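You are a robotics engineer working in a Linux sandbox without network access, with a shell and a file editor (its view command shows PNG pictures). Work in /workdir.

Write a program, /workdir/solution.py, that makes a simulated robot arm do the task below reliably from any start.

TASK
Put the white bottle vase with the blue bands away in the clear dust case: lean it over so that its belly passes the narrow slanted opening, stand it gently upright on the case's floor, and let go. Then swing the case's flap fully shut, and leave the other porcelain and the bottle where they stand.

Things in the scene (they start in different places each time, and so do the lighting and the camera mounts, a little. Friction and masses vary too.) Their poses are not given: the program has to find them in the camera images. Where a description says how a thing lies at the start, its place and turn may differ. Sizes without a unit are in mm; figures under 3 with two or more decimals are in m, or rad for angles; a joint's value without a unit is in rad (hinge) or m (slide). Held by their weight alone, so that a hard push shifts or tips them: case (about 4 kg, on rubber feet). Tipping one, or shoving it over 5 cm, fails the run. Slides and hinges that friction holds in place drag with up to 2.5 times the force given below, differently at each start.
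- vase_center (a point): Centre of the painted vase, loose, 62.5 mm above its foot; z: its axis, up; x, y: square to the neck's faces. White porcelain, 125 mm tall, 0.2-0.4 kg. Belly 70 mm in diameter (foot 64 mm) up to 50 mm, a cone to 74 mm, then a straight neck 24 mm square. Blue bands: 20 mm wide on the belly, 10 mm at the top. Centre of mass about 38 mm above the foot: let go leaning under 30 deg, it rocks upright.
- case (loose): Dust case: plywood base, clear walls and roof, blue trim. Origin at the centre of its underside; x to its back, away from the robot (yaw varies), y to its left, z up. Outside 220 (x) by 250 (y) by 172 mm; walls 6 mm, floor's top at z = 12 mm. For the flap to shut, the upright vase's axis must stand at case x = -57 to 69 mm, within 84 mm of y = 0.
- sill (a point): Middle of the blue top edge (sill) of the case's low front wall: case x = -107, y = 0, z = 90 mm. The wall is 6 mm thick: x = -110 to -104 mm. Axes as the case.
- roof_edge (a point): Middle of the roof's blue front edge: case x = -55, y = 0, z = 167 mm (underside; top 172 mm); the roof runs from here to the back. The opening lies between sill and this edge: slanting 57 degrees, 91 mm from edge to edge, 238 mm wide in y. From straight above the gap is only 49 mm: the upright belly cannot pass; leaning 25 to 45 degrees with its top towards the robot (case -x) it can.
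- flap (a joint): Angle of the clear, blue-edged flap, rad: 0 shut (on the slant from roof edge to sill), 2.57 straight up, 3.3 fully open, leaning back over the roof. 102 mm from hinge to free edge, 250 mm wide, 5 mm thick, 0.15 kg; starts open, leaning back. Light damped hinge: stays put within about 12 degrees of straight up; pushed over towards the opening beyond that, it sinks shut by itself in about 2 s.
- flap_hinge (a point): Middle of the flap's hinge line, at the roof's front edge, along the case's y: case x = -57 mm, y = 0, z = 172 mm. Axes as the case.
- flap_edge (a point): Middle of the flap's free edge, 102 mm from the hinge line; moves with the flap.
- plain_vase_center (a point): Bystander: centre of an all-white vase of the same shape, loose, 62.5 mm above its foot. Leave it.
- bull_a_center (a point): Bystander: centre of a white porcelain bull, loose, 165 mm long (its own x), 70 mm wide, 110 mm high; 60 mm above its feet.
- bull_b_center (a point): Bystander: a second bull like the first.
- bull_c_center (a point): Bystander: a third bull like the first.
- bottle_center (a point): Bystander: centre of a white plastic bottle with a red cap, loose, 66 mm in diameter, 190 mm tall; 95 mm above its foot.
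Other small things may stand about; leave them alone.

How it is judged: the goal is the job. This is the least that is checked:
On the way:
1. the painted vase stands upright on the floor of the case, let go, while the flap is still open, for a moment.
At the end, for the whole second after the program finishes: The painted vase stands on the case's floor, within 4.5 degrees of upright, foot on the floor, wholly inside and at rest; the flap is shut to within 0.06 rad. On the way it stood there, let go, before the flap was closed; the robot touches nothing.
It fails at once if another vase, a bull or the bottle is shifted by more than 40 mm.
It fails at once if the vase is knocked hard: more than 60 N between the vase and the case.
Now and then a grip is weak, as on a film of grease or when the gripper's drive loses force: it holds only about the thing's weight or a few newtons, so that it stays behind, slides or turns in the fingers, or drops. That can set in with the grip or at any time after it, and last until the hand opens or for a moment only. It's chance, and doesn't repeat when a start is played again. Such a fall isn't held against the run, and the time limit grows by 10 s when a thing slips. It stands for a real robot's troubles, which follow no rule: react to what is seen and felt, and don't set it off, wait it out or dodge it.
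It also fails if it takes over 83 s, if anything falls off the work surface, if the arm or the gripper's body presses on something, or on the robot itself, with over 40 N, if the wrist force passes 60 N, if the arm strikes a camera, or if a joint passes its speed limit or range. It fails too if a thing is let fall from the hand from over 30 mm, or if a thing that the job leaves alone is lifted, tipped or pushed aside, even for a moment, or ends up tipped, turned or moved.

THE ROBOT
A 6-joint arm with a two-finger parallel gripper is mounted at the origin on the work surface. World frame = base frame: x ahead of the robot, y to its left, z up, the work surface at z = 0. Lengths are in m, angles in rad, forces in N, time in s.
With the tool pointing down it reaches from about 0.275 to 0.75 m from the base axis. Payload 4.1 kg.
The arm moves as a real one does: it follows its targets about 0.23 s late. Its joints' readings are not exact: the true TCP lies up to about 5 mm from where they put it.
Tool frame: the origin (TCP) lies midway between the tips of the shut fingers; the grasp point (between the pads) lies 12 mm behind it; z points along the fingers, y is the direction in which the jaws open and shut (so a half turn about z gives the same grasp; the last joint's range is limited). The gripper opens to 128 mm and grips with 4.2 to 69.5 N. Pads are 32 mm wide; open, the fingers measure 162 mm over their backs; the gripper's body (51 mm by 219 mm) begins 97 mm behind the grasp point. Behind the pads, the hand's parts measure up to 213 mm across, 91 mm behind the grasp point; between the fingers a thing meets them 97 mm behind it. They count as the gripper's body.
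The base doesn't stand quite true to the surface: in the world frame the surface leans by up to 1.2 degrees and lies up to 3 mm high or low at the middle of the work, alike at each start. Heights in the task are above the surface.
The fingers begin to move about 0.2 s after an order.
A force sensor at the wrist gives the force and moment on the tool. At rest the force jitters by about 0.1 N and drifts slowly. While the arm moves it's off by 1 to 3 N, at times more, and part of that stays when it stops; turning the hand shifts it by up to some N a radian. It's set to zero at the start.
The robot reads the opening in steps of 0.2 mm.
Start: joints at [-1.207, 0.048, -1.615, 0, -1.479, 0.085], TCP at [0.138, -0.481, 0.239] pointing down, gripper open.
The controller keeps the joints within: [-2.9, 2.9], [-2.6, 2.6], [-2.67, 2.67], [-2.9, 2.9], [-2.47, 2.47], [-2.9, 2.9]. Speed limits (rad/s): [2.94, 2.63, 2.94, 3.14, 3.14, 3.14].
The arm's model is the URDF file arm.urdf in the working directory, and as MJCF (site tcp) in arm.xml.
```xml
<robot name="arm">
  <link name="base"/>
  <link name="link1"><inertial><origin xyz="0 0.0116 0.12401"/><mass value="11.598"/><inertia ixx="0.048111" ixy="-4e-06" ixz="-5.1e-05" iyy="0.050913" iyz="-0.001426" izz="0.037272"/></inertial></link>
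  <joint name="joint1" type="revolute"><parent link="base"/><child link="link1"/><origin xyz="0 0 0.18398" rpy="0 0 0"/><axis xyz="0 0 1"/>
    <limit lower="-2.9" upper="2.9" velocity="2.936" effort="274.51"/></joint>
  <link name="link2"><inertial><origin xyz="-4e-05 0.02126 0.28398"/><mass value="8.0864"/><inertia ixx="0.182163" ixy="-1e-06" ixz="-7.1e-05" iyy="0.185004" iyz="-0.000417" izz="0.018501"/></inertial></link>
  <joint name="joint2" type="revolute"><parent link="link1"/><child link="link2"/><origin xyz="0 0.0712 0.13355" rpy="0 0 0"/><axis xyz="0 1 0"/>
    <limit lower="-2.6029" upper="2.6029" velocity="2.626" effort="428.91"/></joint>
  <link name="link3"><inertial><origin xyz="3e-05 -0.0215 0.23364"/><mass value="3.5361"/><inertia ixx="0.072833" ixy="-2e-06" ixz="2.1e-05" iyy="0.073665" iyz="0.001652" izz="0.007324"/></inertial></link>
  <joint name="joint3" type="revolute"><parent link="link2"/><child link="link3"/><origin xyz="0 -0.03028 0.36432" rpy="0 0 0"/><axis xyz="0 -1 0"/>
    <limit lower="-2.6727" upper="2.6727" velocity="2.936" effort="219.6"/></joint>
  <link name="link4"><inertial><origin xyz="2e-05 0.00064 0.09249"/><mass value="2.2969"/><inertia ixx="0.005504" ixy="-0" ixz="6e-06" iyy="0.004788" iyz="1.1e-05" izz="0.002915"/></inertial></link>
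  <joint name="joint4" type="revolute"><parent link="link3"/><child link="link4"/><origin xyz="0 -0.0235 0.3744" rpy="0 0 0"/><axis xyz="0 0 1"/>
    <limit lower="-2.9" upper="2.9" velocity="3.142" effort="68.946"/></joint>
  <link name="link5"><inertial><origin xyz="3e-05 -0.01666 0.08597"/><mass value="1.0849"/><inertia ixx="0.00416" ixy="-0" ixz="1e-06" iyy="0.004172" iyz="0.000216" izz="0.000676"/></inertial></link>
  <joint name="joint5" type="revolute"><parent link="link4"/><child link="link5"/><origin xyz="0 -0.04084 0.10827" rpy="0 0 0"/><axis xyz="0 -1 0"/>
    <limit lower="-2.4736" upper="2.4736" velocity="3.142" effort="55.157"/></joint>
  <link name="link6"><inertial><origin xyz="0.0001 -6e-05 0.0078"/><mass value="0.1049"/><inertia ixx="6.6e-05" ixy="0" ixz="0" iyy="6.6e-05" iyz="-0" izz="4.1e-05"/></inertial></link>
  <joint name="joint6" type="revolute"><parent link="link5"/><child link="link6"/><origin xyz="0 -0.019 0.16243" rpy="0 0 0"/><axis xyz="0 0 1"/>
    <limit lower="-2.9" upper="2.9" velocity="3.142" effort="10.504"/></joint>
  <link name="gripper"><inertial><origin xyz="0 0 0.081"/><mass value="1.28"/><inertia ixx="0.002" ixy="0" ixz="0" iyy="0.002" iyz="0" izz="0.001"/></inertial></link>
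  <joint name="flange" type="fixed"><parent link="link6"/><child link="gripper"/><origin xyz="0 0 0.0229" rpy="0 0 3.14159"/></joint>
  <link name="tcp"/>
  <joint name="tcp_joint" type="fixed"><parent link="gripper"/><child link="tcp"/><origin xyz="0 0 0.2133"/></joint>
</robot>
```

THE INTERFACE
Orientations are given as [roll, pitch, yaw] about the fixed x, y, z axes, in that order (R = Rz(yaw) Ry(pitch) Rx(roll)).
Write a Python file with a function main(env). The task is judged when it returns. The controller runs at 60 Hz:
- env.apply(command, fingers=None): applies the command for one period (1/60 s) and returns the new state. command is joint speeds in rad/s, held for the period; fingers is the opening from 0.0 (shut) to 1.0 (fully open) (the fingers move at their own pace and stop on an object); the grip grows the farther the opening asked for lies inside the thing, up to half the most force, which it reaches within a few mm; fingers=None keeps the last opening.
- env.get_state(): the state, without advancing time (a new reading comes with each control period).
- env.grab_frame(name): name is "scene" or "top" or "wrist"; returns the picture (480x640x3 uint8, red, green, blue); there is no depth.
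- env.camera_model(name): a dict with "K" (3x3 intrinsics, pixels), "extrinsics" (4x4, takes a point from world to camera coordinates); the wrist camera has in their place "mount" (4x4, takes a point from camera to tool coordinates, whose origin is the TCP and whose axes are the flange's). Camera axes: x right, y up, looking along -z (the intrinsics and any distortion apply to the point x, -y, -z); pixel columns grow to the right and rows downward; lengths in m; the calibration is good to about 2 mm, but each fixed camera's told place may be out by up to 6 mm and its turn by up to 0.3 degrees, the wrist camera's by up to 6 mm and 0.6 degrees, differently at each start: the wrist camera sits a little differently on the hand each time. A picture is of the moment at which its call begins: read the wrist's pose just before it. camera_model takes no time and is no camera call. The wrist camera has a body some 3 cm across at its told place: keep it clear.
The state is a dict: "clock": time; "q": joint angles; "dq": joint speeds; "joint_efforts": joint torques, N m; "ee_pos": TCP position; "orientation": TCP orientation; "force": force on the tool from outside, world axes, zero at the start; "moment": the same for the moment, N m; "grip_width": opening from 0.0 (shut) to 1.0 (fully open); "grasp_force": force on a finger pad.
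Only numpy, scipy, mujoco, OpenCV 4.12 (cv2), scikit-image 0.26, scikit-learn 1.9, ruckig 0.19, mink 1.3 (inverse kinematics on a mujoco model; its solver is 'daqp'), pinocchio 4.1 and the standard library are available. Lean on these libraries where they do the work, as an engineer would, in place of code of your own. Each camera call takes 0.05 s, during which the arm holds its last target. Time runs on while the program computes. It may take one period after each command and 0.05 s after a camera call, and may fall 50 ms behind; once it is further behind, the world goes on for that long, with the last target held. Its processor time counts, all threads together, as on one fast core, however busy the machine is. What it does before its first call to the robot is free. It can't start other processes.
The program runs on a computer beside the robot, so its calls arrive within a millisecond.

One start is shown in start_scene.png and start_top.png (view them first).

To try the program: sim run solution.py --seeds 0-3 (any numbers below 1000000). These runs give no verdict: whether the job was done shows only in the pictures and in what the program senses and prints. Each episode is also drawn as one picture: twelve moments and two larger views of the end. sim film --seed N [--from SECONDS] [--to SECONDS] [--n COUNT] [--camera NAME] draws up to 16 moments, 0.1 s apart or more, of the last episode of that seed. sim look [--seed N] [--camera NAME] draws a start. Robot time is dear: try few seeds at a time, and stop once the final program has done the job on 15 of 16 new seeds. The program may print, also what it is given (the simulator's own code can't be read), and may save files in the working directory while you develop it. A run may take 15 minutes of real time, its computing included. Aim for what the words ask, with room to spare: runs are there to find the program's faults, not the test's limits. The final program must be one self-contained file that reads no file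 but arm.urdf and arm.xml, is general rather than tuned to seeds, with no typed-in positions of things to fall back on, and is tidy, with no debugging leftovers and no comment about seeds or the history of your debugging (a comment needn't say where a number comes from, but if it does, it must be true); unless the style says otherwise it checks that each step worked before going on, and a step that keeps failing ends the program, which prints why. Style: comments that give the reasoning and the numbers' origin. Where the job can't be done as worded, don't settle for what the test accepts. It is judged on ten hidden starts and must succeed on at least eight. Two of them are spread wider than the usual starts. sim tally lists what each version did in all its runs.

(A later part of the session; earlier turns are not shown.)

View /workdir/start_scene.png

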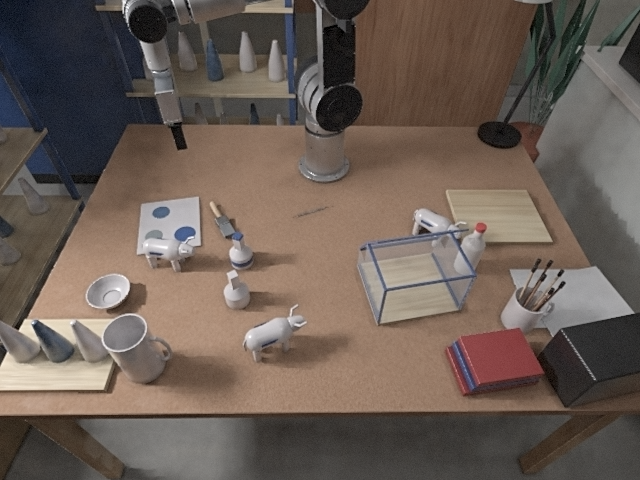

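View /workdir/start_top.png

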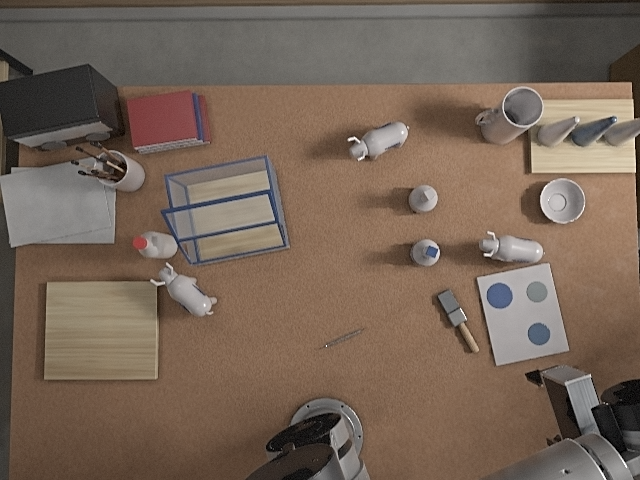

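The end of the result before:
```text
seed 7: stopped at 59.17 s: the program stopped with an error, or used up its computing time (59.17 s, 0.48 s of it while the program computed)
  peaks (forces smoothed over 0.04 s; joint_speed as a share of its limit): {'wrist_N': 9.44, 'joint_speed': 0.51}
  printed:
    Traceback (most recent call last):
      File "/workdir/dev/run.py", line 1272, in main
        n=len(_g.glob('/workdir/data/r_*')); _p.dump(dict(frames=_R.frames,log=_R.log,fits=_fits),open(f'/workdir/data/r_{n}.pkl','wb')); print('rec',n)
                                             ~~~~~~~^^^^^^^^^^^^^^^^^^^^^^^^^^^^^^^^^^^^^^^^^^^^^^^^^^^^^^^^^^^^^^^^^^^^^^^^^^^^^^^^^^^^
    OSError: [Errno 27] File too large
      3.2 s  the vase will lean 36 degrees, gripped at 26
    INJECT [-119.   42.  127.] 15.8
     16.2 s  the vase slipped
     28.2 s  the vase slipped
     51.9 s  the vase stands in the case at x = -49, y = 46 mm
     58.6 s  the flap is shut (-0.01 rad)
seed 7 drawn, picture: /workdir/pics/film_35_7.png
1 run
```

```bash
cd /workdir && sim film --seed 7 --from 15.5 --to 33 --n 16 --camera wrist; ls -la data/r_15.pkl
```

View /workdir/pics/film_35_7.png

```text
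picture: /workdir/pics/part_3_7.png
-rw-r--r-- 1 agent agent 67108864 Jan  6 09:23 data/r_15.pkl
```

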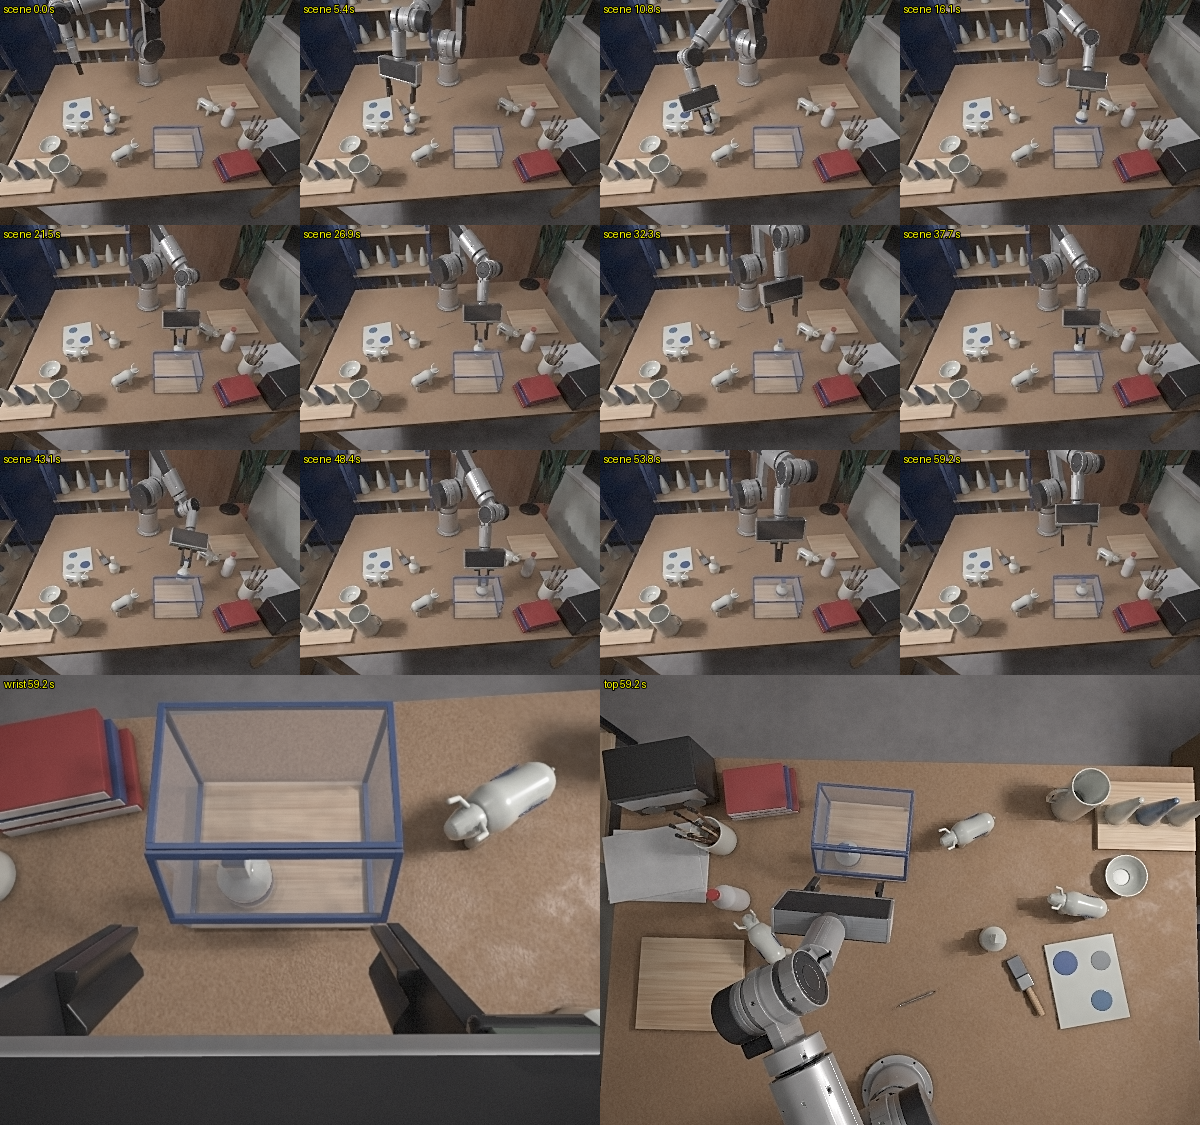

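View /workdir/pics/part_3_7.png

```bash
cd /workdir && sim film --seed 7 --from 27 --to 30 --n 16 --camera wrist; cat dev/rep.py
```

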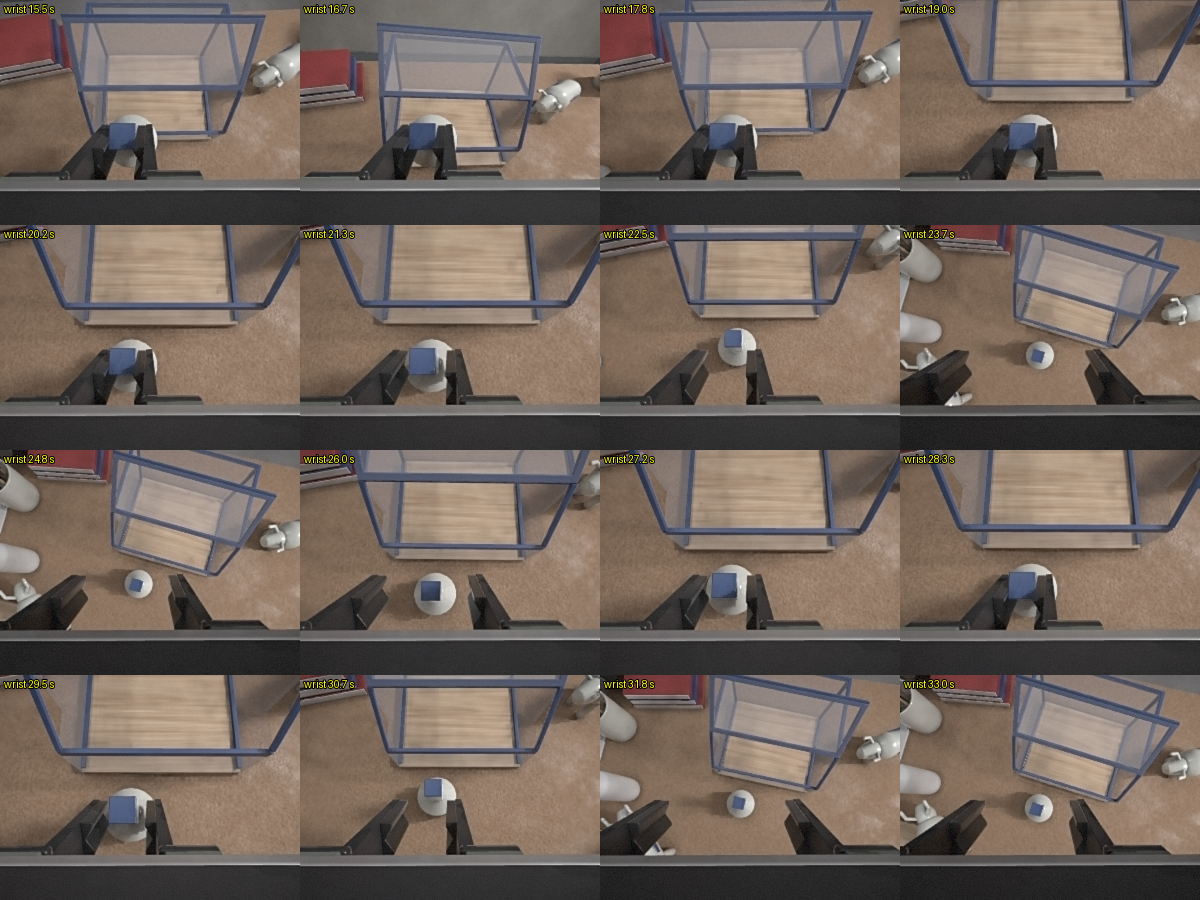

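```text
picture: /workdir/pics/part_4_7.png
import sys,pickle,time;sys.path.insert(0,'.')
from solution import *
import solution as S
np.set_printoptions(suppress=True,precision=2,linewidth=170)
class Env:
    def __init__(s,k): s.R=pickle.load(open(f'data/r_{k}.pkl','rb'));s.F=s.R['frames'];s.i=2
    def get_state(s): return s.F[s.i][2]
    def camera_model(s,n): return s.F[s.i][1]
    def grab_frame(s,n): return s.F[s.i][3]
def load(k):
    e=Env(k);J=Job(e)
    for name,i,r,t,met in e.R['fits']:
        if name=='calibrate_mount': J.arm.mount=r
        if name=='fit_case': J.case,J.flap=r
    def view(i): e.i=i;return J.arm.look(e.F[i][0])
    return e,J,view
def draw(w,sol):
    im=w.image[...,::-1].copy()
    for sd in sol: cv2.polylines(im,[np.int32(cv2.convexHull(np.float32(w.project(sd)))*16)],True,(0,0,255),1,cv2.LINE_AA,4)
    return im
def cs(C,f): return [apply(C,b) for b in CASE_BARS]+[apply(C@flap_pose(f),b) for b in FLAP_BARS]
def sheet(I,n=3):
    while len(I)%n: I.append(I[0]*0)
    cv2.imwrite('pics/z.png',np.vstack([np.hstack(I[i:i+n]) for i in range(0,len(I),n)]))
def verbose():
    fo=S.fit_outlines
    def f2(*a):
        r=fo(*a);print('  fit',r[0],r[1]);return r
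    S.fit_outlines=f2
```

```bash
cd /workdir && cat > /tmp/sv.py <<'EOF'
import pickle,numpy as np
u=pickle._Unpickler(open('data/r_15.pkl','rb'))
try: u.load()
except Exception as e: print(e)
F=[v for v in u.memo.values() if isinstance(v,tuple) and len(v)==4 and isinstance(v[0],str) and isinstance(v[2],dict) and 'clock' in v[2]]
print(len(F))
for i,f in enumerate(F):
    s=f[2]
    if 8<s['clock']<40: print(i,round(s['clock'],2),round(s['grip_width']*128,1),round(s['grasp_force'],1))
pickle.dump(dict(frames=F,log=[],fits=[]),open('data/r_15.pkl','wb'))
EOF
cp data/r_15.pkl /tmp/r15.raw; python /tmp/sv.py
```

```text

72
6 9.93 23.8 34.7
7 10.18 23.8 34.7
8 10.43 23.8 34.6
9 10.68 23.8 34.6
10 10.99 23.8 34.6
11 11.24 23.8 34.6
12 11.49 23.8 34.6
13 11.74 23.8 34.6
14 11.99 23.8 34.7
15 12.24 23.8 34.7
16 12.49 23.8 34.7
17 12.74 23.8 34.7
18 12.99 23.8 34.7
19 13.24 23.8 34.7
20 13.49 23.8 34.7
21 13.74 23.8 34.7
22 13.99 23.8 34.7
23 14.24 23.8 34.7
24 14.49 23.8 34.7
25 14.74 23.8 34.7
26 15.16 23.8 34.7
27 15.41 23.8 34.7
28 15.66 23.8 34.7
29 15.91 23.8 34.7
30 16.16 23.8 20.4
31 16.23 23.8 18.5
32 17.64 23.8 18.6
33 17.89 23.8 18.6
34 18.14 23.8 18.6
35 18.39 23.8 18.6
36 18.64 23.8 18.6
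37 18.89 23.8 18.6
38 24.21 128.0 0.0
39 26.14 89.7 0.0
40 28.18 23.8 20.7
41 32.46 128.0 0.0
42 34.38 89.7 0.0
43 36.43 23.8 34.7
44 36.68 23.8 34.7
45 36.93 23.8 34.7
46 37.18 23.8 34.7
47 37.5 23.8 34.7
48 37.75 23.8 34.7
49 38.0 23.8 34.7
50 38.25 23.8 34.7
51 38.5 23.8 34.7
52 38.75 23.8 34.7
53 39.0 23.8 34.7
54 39.25 23.8 34.7
55 39.5 23.8 34.7
56 39.75 23.8 34.7
```

```bash
cd /workdir && cat > /tmp/t.py <<'EOF'
exec(open('dev/rep.py').read())
e,J,view=load(15)
J.arm.mount=calibrate_mount(view(2),J.arm.mount)
verbose()
for i in (6,40,43):
    print(i,fit_held_vase(view(i),inv(grip(26*DEG)),(8,4,2)) is not None)
import pickle
for k in (14,13):
  d=pickle.load(open(f'data/r_{k}.pkl','rb'));L=d['log']
  i=next(i for i,s in enumerate(L) if s['grasp_force']>1)
  print([(round(s['clock'],2),round(s['grasp_force'],1)) for s in L[i-1:i+20]])
EOF
python /tmp/t.py
```

```text
  fit [ 0.1   0.08 -1.51  0.09  0.28 -0.11] [0.92 1.  ]
6 True
  fit [-0.19 -0.02 -1.3  -0.02  0.03 -0.05] [1. 1.]
40 True
  fit [-0.19  0.03 -1.12  0.03  0.04  0.12] [1. 1.]
43 True
[(9.43, 0.4), (9.44, 34.7), (9.46, 34.7), (9.47, 34.7), (9.49, 34.7), (9.51, 34.7), (9.53, 34.7), (9.54, 34.7), (9.56, 34.7), (9.57, 34.7), (9.59, 34.7), (9.61, 34.7), (9.62, 34.7), (9.64, 34.7), (9.71, 34.7), (9.72, 34.7), (9.74, 34.7), (9.76, 34.7), (9.78, 34.7), (9.79, 34.7), (9.81, 34.7)]
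[(9.73, 0.1), (9.75, 34.8), (9.77, 34.7), (9.78, 34.8), (9.8, 34.8), (9.82, 34.8), (9.83, 34.8), (9.85, 34.8), (9.87, 34.8), (9.88, 34.8), (9.9, 34.8), (9.92, 34.8), (9.93, 34.8), (9.95, 34.8), (10.02, 34.8), (10.03, 34.8), (10.05, 34.8), (10.07, 34.8), (10.08, 34.8), (10.1, 34.8), (10.12, 34.8)]
```

```bash
cd /workdir && sim run solution.py --seeds 108-111
```

```text
seed 108: ran (36.81 s, 0.21 s of it while the program computed)
  peaks (forces smoothed over 0.04 s; joint_speed as a share of its limit): {'wrist_N': 8.05, 'joint_speed': 0.57}
  printed:
      3.3 s  the vase will lean 36 degrees, gripped at 26
     28.3 s  the vase stands in the case at x = -48, y = 46 mm
     35.0 s  the flap is shut (0.00 rad)
seed 109: ran (45.15 s, 0.2 s of it while the program computed)
  peaks (forces smoothed over 0.04 s; joint_speed as a share of its limit): {'wrist_N': 7.64, 'joint_speed': 0.55}
  printed:
      3.1 s  the vase will lean 36 degrees, gripped at 26
      9.2 s  the vase slipped
     35.9 s  the vase stands in the case at x = -49, y = 46 mm
     43.3 s  the flap is shut (-0.01 rad)
seed 110: ran (34.9 s, 0.23 s of it while the program computed)
  peaks (forces smoothed over 0.04 s; joint_speed as a share of its limit): {'wrist_N': 8.07, 'joint_speed': 0.59}
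  printed:
      3.0 s  the vase will lean 34 degrees, gripped at 23
     26.2 s  the vase stands in the case at x = -52, y = 47 mm
     33.0 s  the flap is shut (-0.01 rad)
seed 111: ran (37.49 s, 0.24 s of it while the program computed)
  peaks (forces smoothed over 0.04 s; joint_speed as a share of its limit): {'wrist_N': 7.97, 'joint_speed': 0.59}
  printed:
      3.0 s  the vase will lean 36 degrees, gripped at 26
     28.5 s  the vase stands in the case at x = -47, y = -49 mm
     35.6 s  the flap is shut (-0.01 rad)
seed 108 drawn, picture: /workdir/pics/film_39_108.png
seed 109 drawn, picture: /workdir/pics/film_39_109.png
seed 110 drawn, picture: /workdir/pics/film_39_110.png
seed 111 drawn, picture: /workdir/pics/film_39_111.png
4 run
```

View /workdir/pics/film_39_108.png

View /workdir/pics/film_39_109.png

View /workdir/pics/film_39_110.png

View /workdir/pics/film_39_111.png

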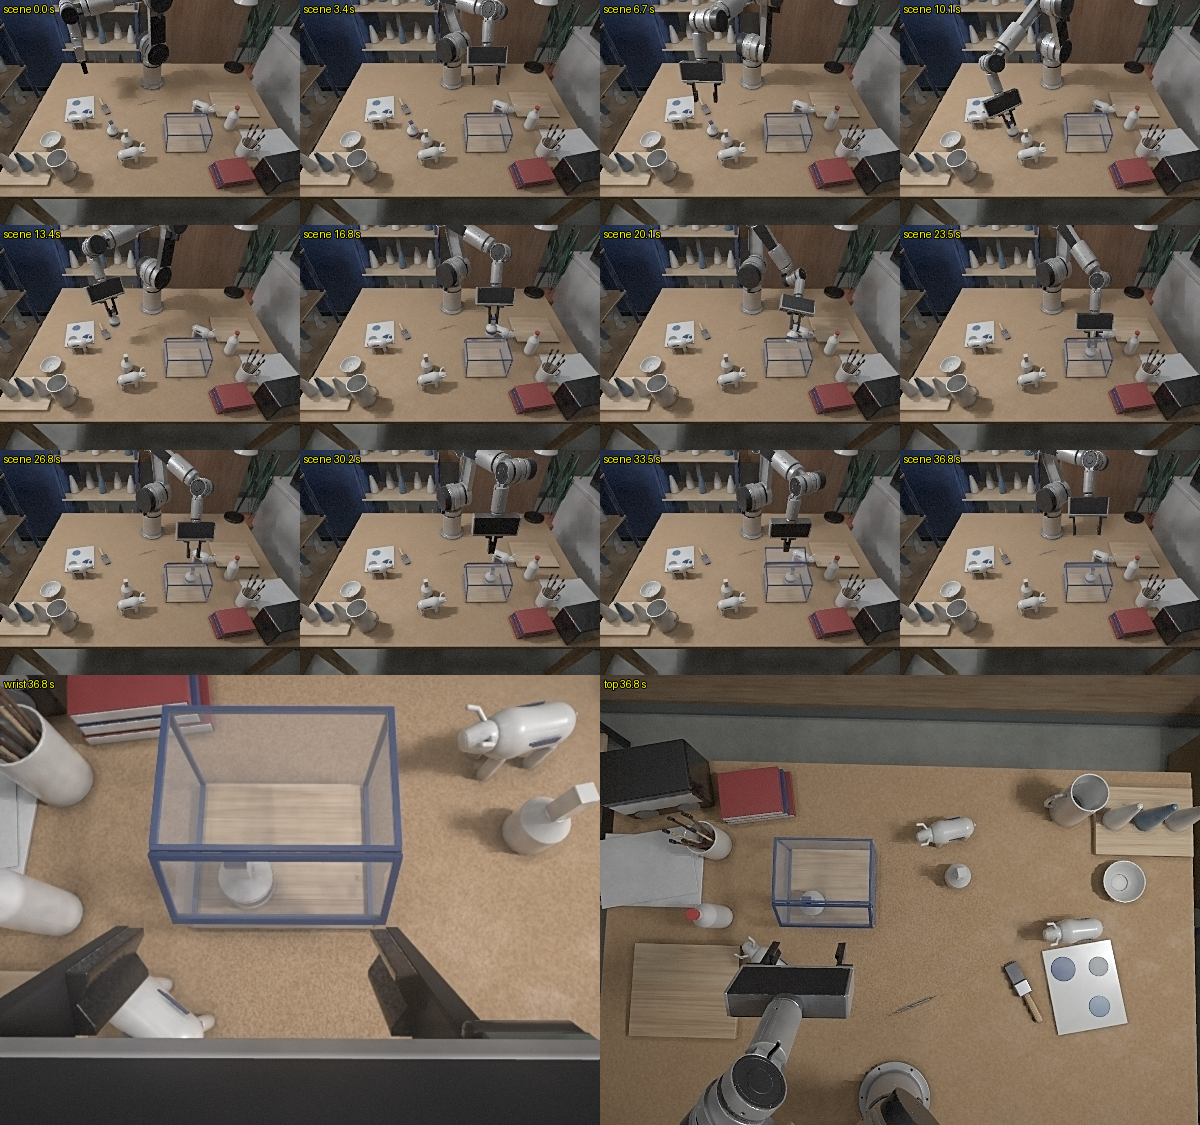

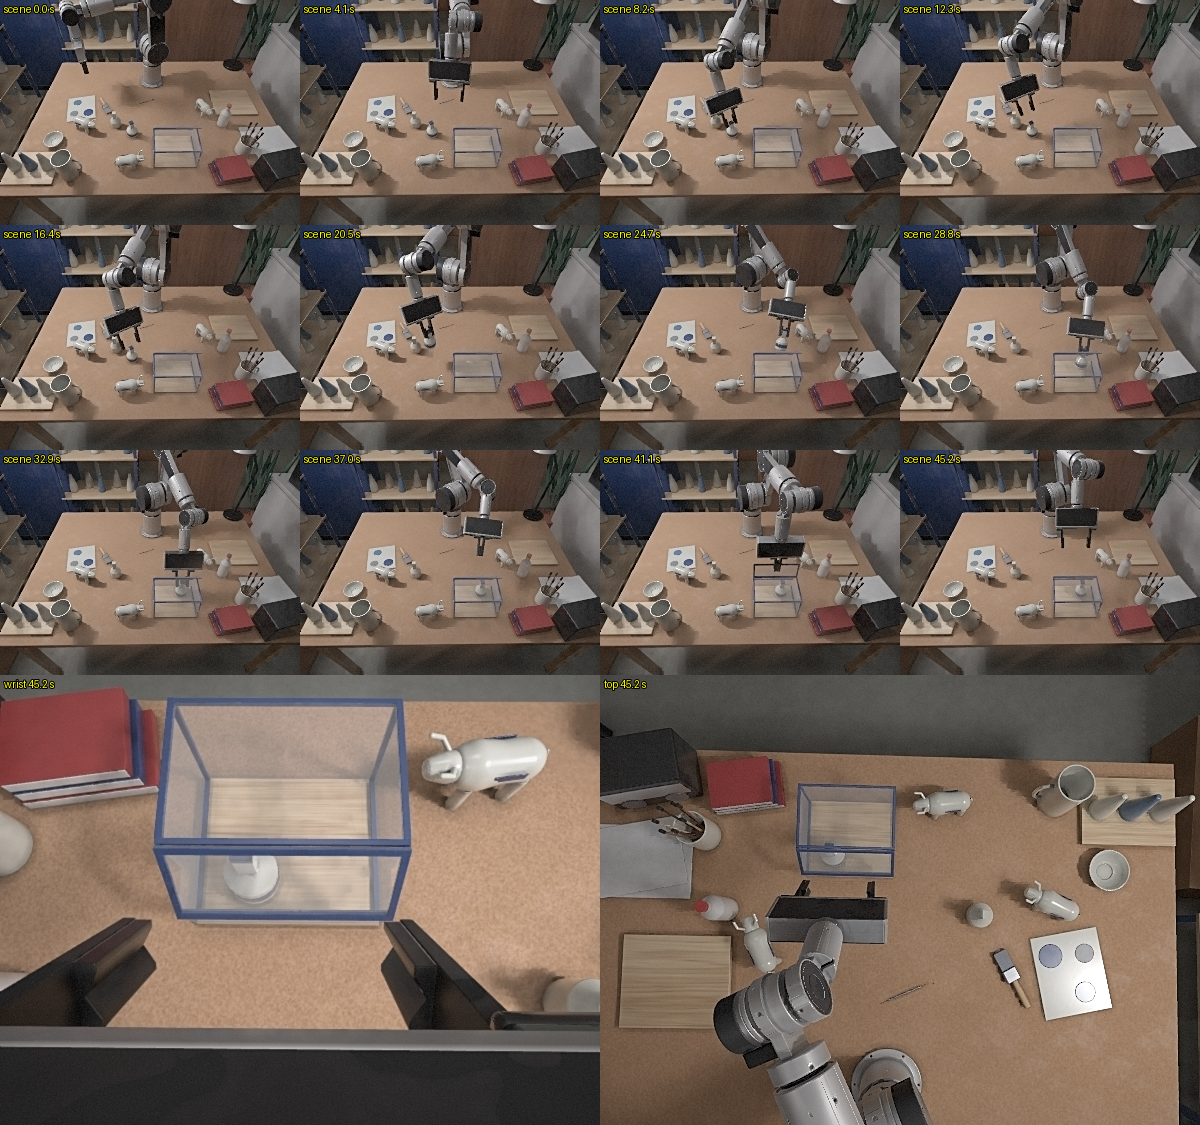

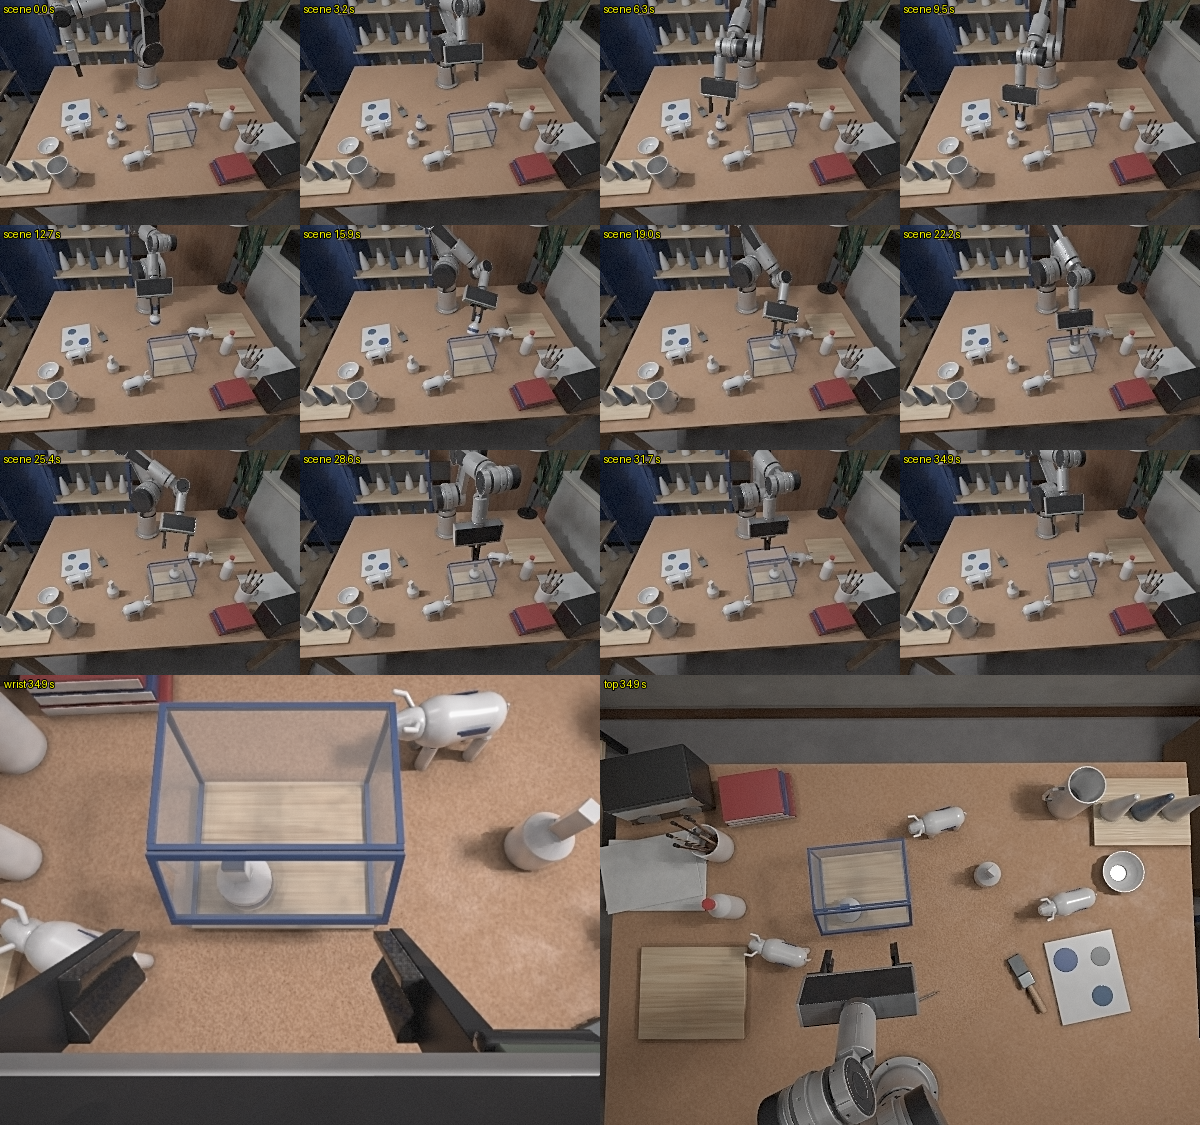

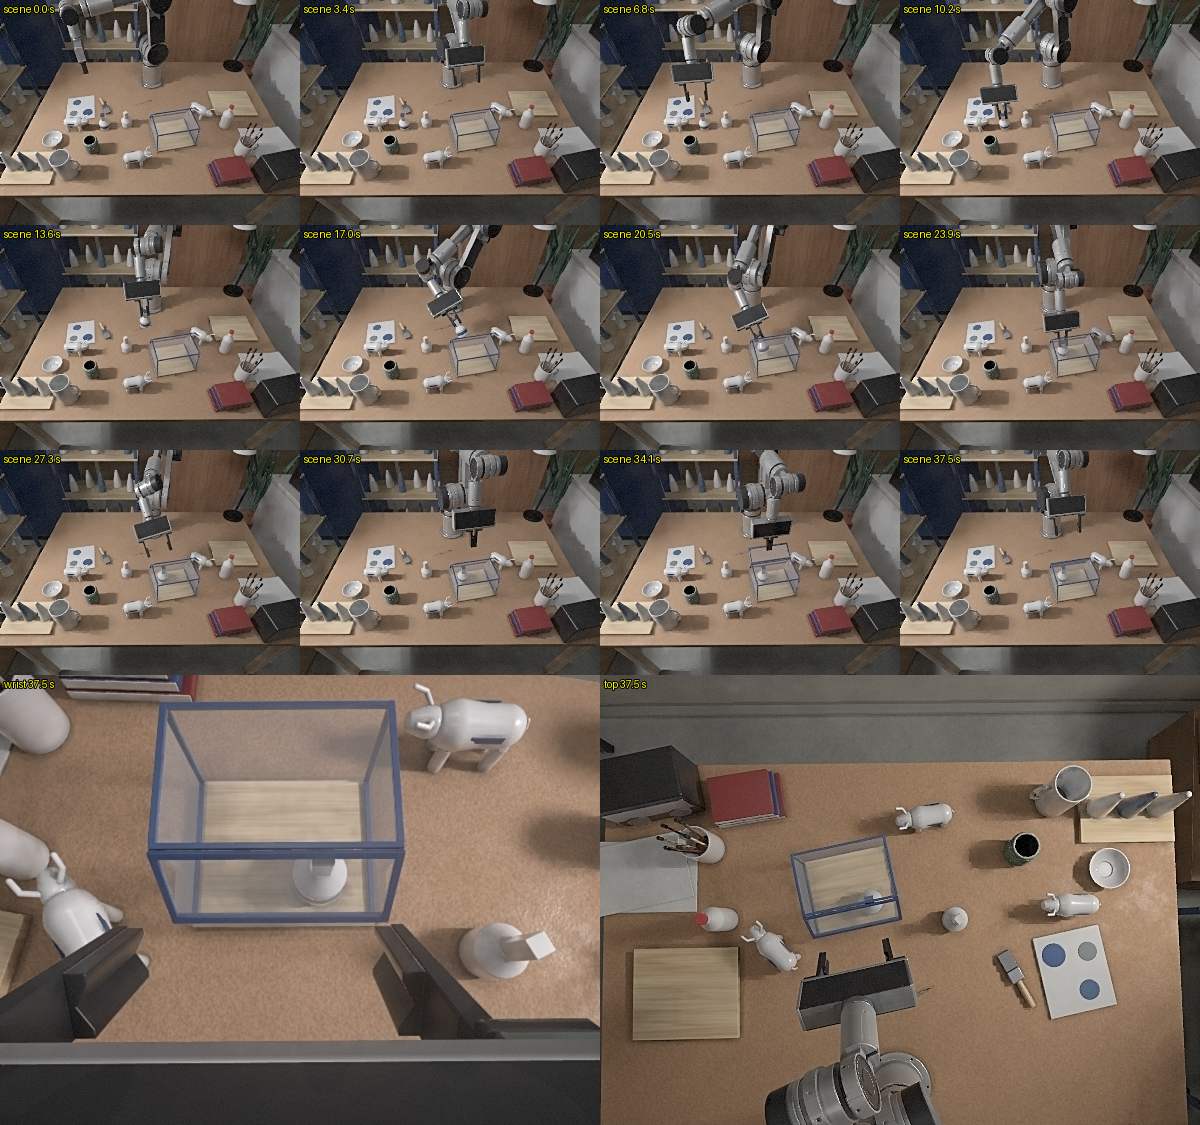

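```bash
cd /workdir && sim run solution.py --seeds 112-115
```

```text
seed 112: ran (35.45 s, 0.05 s of it while the program computed)
  peaks (forces smoothed over 0.04 s; joint_speed as a share of its limit): {'wrist_N': 8.18, 'joint_speed': 0.53}
  printed:
      3.1 s  the vase will lean 36 degrees, gripped at 26
     26.8 s  the vase stands in the case at x = -49, y = 45 mm
     33.6 s  the flap is shut (-0.01 rad)
seed 113: ran (35.97 s, 0.12 s of it while the program computed)
  peaks (forces smoothed over 0.04 s; joint_speed as a share of its limit): {'wrist_N': 8.22, 'joint_speed': 0.59}
  printed:
      3.2 s  the vase will lean 36 degrees, gripped at 26
     27.2 s  the vase stands in the case at x = -49, y = 45 mm
     34.1 s  the flap is shut (-0.01 rad)
seed 114: ran (52.23 s, 0.2 s of it while the program computed)
  peaks (forces smoothed over 0.04 s; joint_speed as a share of its limit): {'wrist_N': 14.42, 'joint_speed': 0.52}
  printed:
      2.9 s  the vase will lean 36 degrees, gripped at 26
     14.9 s  the vase slipped
     43.2 s  the vase stands in the case at x = -47, y = -3 mm
     50.4 s  the flap is shut (0.00 rad)
seed 115: ran (34.28 s, 0.14 s of it while the program computed)
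  peaks (forces smoothed over 0.04 s; joint_speed as a share of its limit): {'wrist_N': 9.15, 'joint_speed': 0.58}
  printed:
      2.9 s  the vase will lean 36 degrees, gripped at 26
     25.6 s  the vase stands in the case at x = -48, y = -48 mm
     32.4 s  the flap is shut (-0.01 rad)
seed 112 drawn, picture: /workdir/pics/film_43_112.png
seed 113 drawn, picture: /workdir/pics/film_43_113.png
seed 114 drawn, picture: /workdir/pics/film_43_114.png
seed 115 drawn, picture: /workdir/pics/film_43_115.png
4 run
```

View /workdir/pics/film_43_112.png

View /workdir/pics/film_43_113.png

View /workdir/pics/film_43_114.png

View /workdir/pics/film_43_115.png

```bash
cd /workdir && sim film --seed 114 --from 14 --to 25 --n 16 --camera wrist; sim tally
```

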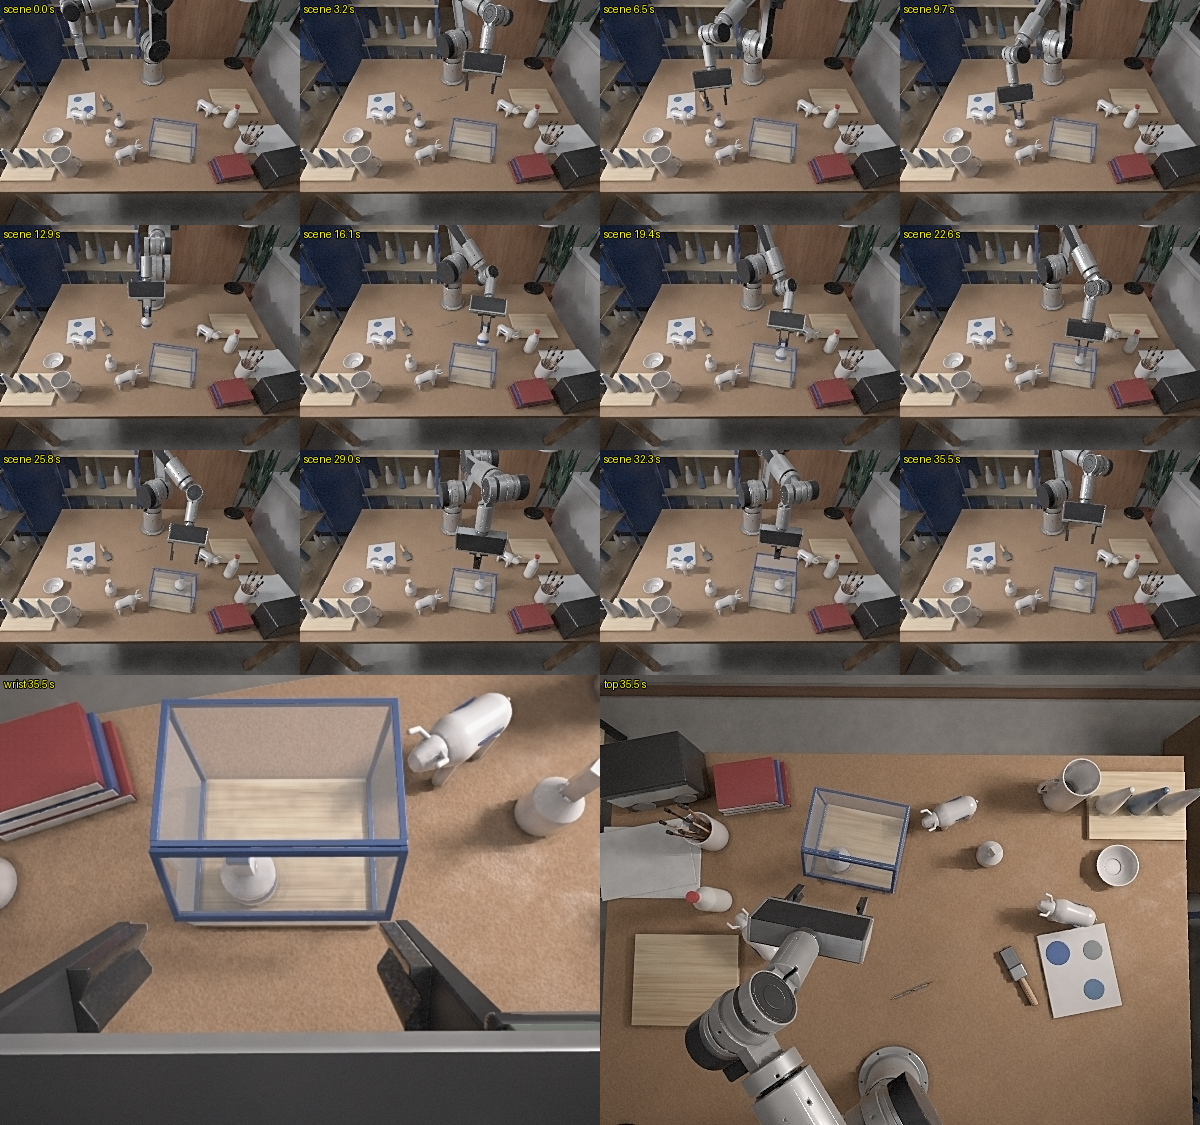

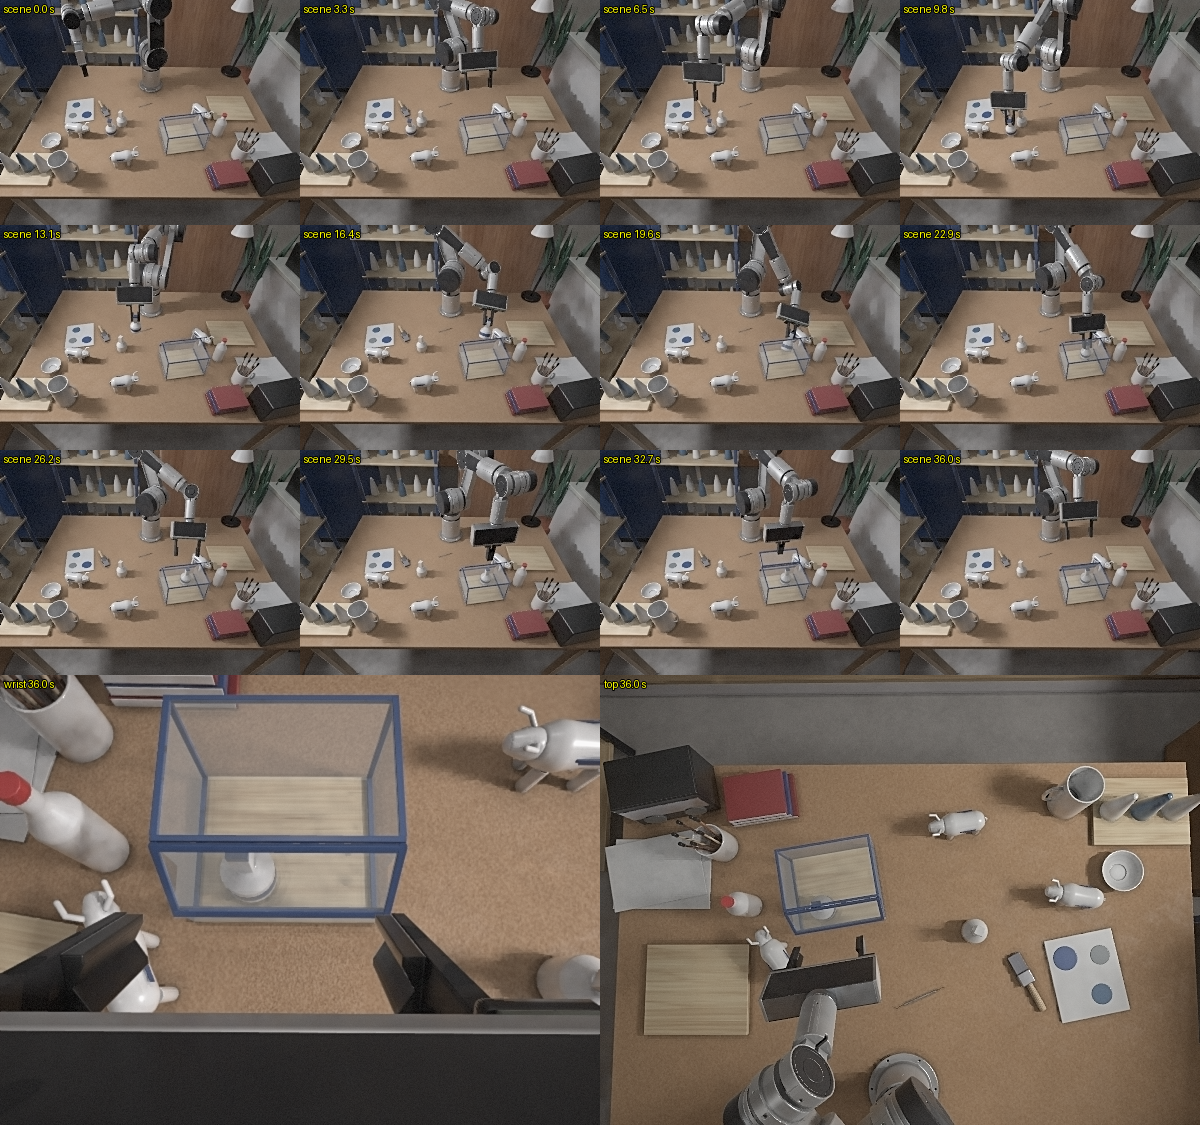

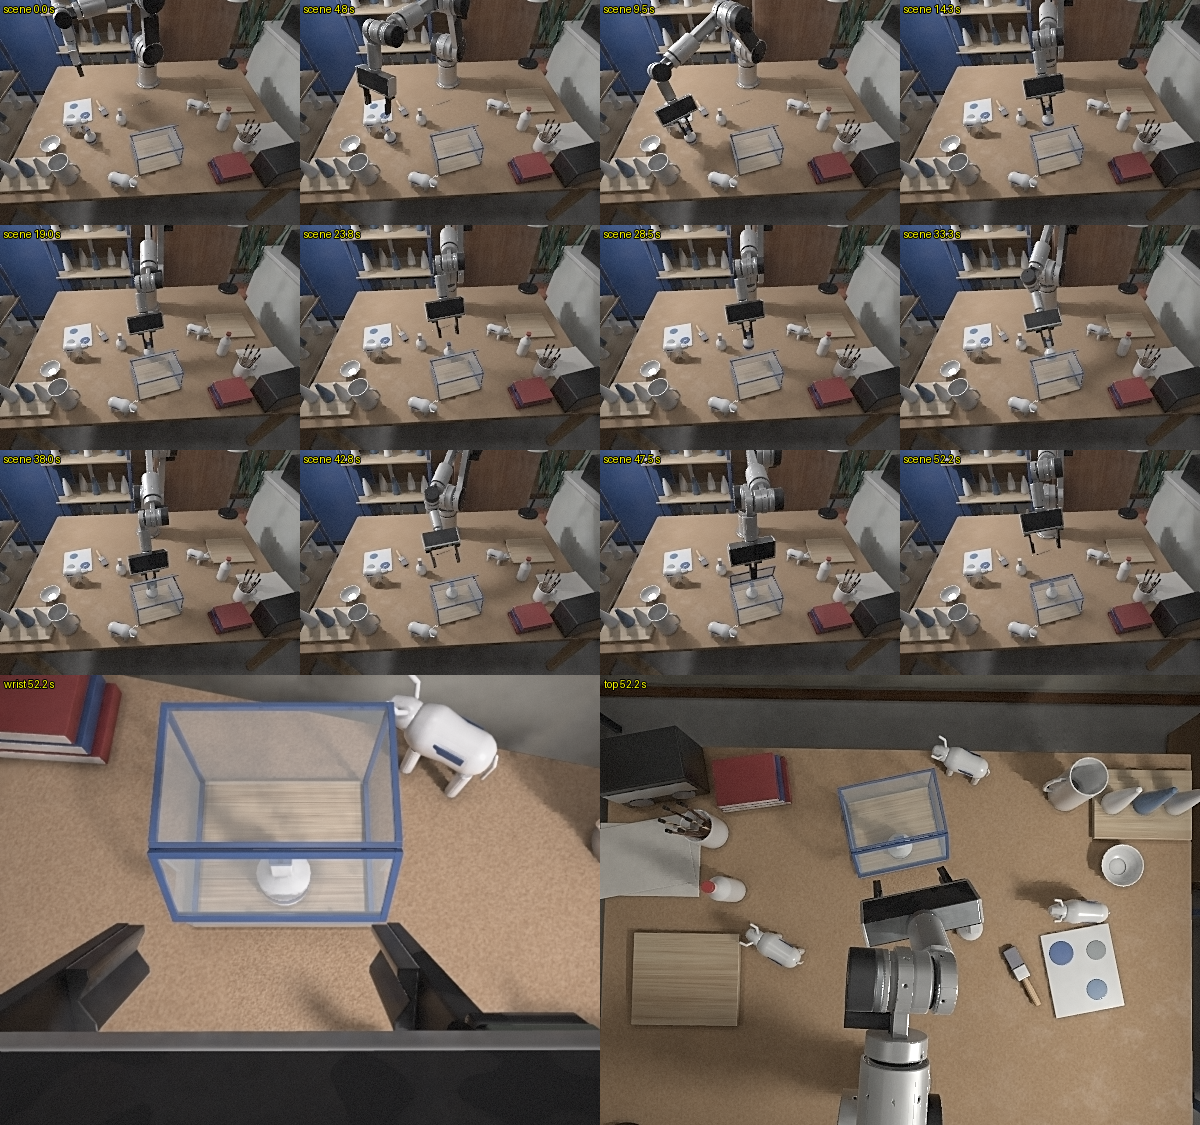

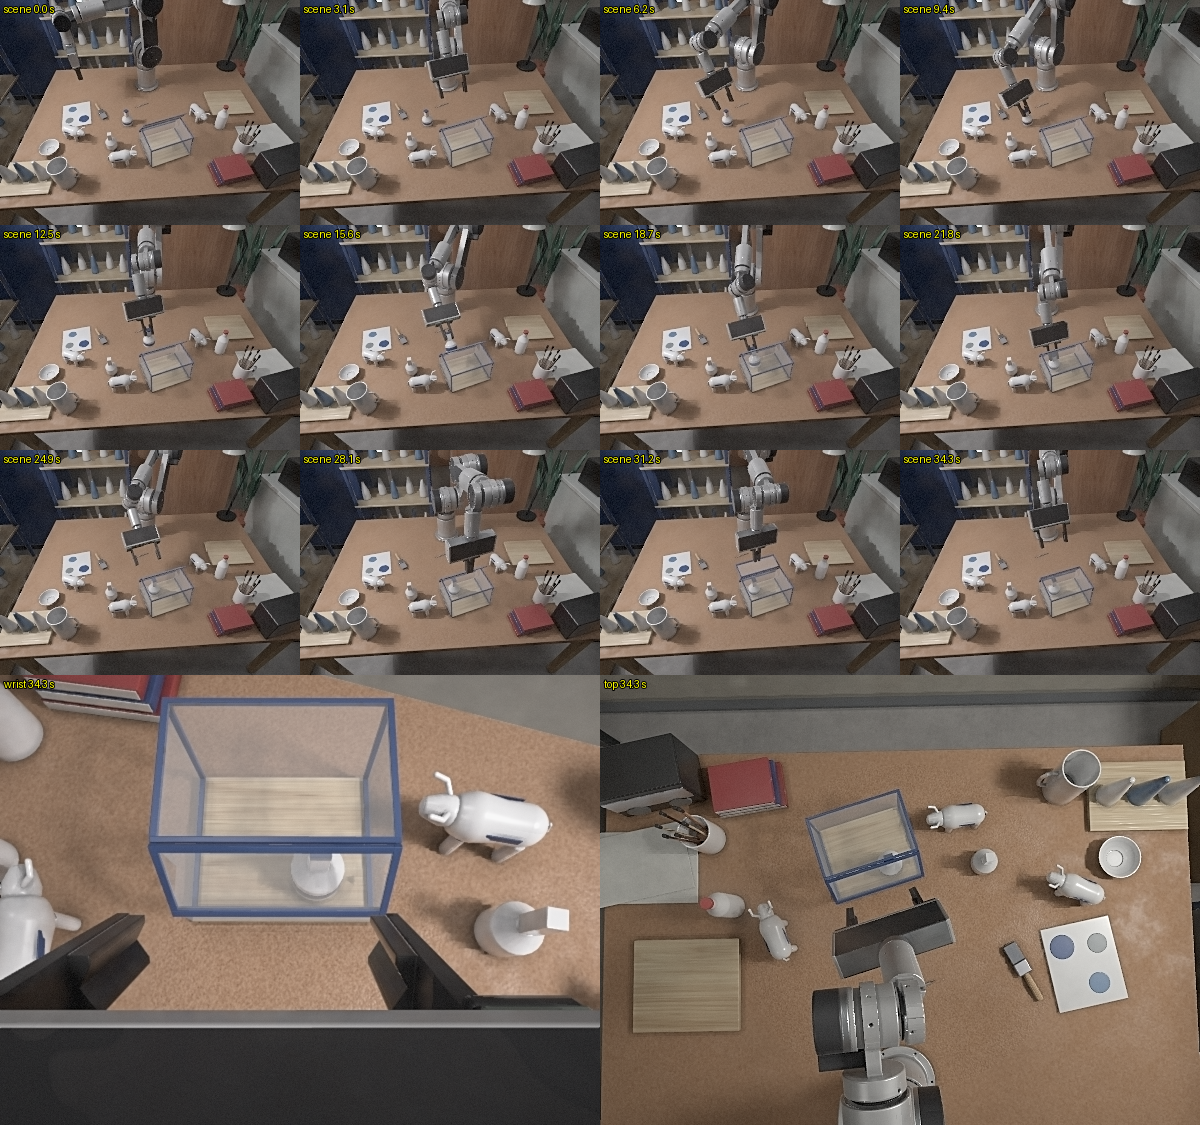

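```text
picture: /workdir/pics/part_5_114.png
versions 1-2: 9 runs
version 3, dev/run.py: 1 runs, on seeds 0; peak wrist force 3 N, highest fall 0 mm, largest shift of a thing to be left alone 0 mm
version 4, dev/run.py: 1 runs, on seeds 0; peak wrist force 8 N, highest fall 0 mm, largest shift of a thing to be left alone 0 mm
version 5, dev/run.py: 1 runs, on seeds 0; peak wrist force 8 N, highest fall 0 mm, largest shift of a thing to be left alone 0 mm
version 6, dev/run.py: 1 runs, on seeds 0; peak wrist force 10 N, highest fall 0 mm, largest shift of a thing to be left alone 0 mm
version 7, dev/run.py: 3 runs, on seeds 6,16,28; peak wrist force 10 N, highest fall 0 mm, largest shift of a thing to be left alone 0 mm
version 8, dev/run.py: 2 runs, on seeds 6,28; peak wrist force 10 N, highest fall 0 mm, largest shift of a thing to be left alone 0 mm
version 9, dev/run.py: 3 runs, on seeds 2-4; peak wrist force 9 N, highest fall 122 mm, largest shift of a thing to be left alone 0 mm
version 10, dev/run.py: 1 runs, on seeds 5; peak wrist force 61 N, highest fall 0 mm, largest shift of a thing to be left alone 0 mm
version 11, dev/run.py: 3 runs, on seeds 2,11,13; peak wrist force 10 N, highest fall 108 mm, largest shift of a thing to be left alone 0 mm
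version 12, dev/run.py: 1 runs, on seeds 5; peak wrist force 14 N, highest fall 0 mm, largest shift of a thing to be left alone 0 mm
version 13, solution.py as it stands: 16 runs, on seeds 100-115; peak wrist force 14 N, highest fall 0 mm, largest shift of a thing to be left alone 0 mm
version 14, dev/run.py: 1 runs, on seeds 7; peak wrist force 9 N, highest fall 0 mm, largest shift of a thing to be left alone 0 mm
```

View /workdir/pics/part_5_114.png

```bash
cd /workdir && grep -n -i "seed\|debug\|open(\|pickle\|imwrite" solution.py; python -m pyflakes solution.py; ls
```

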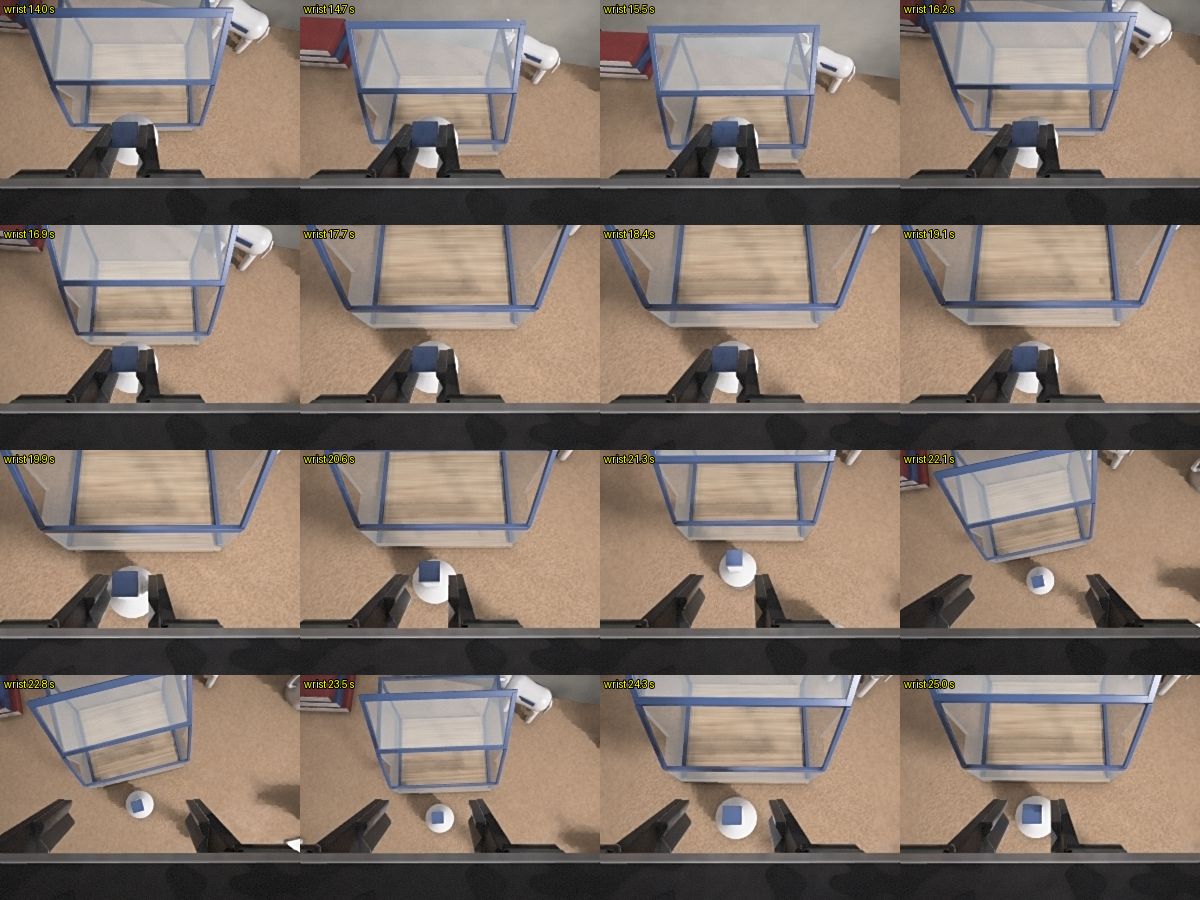

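```text
arm.urdf
arm.xml
data
dev
pics
solution.py
start_scene.png
start_top.png
```

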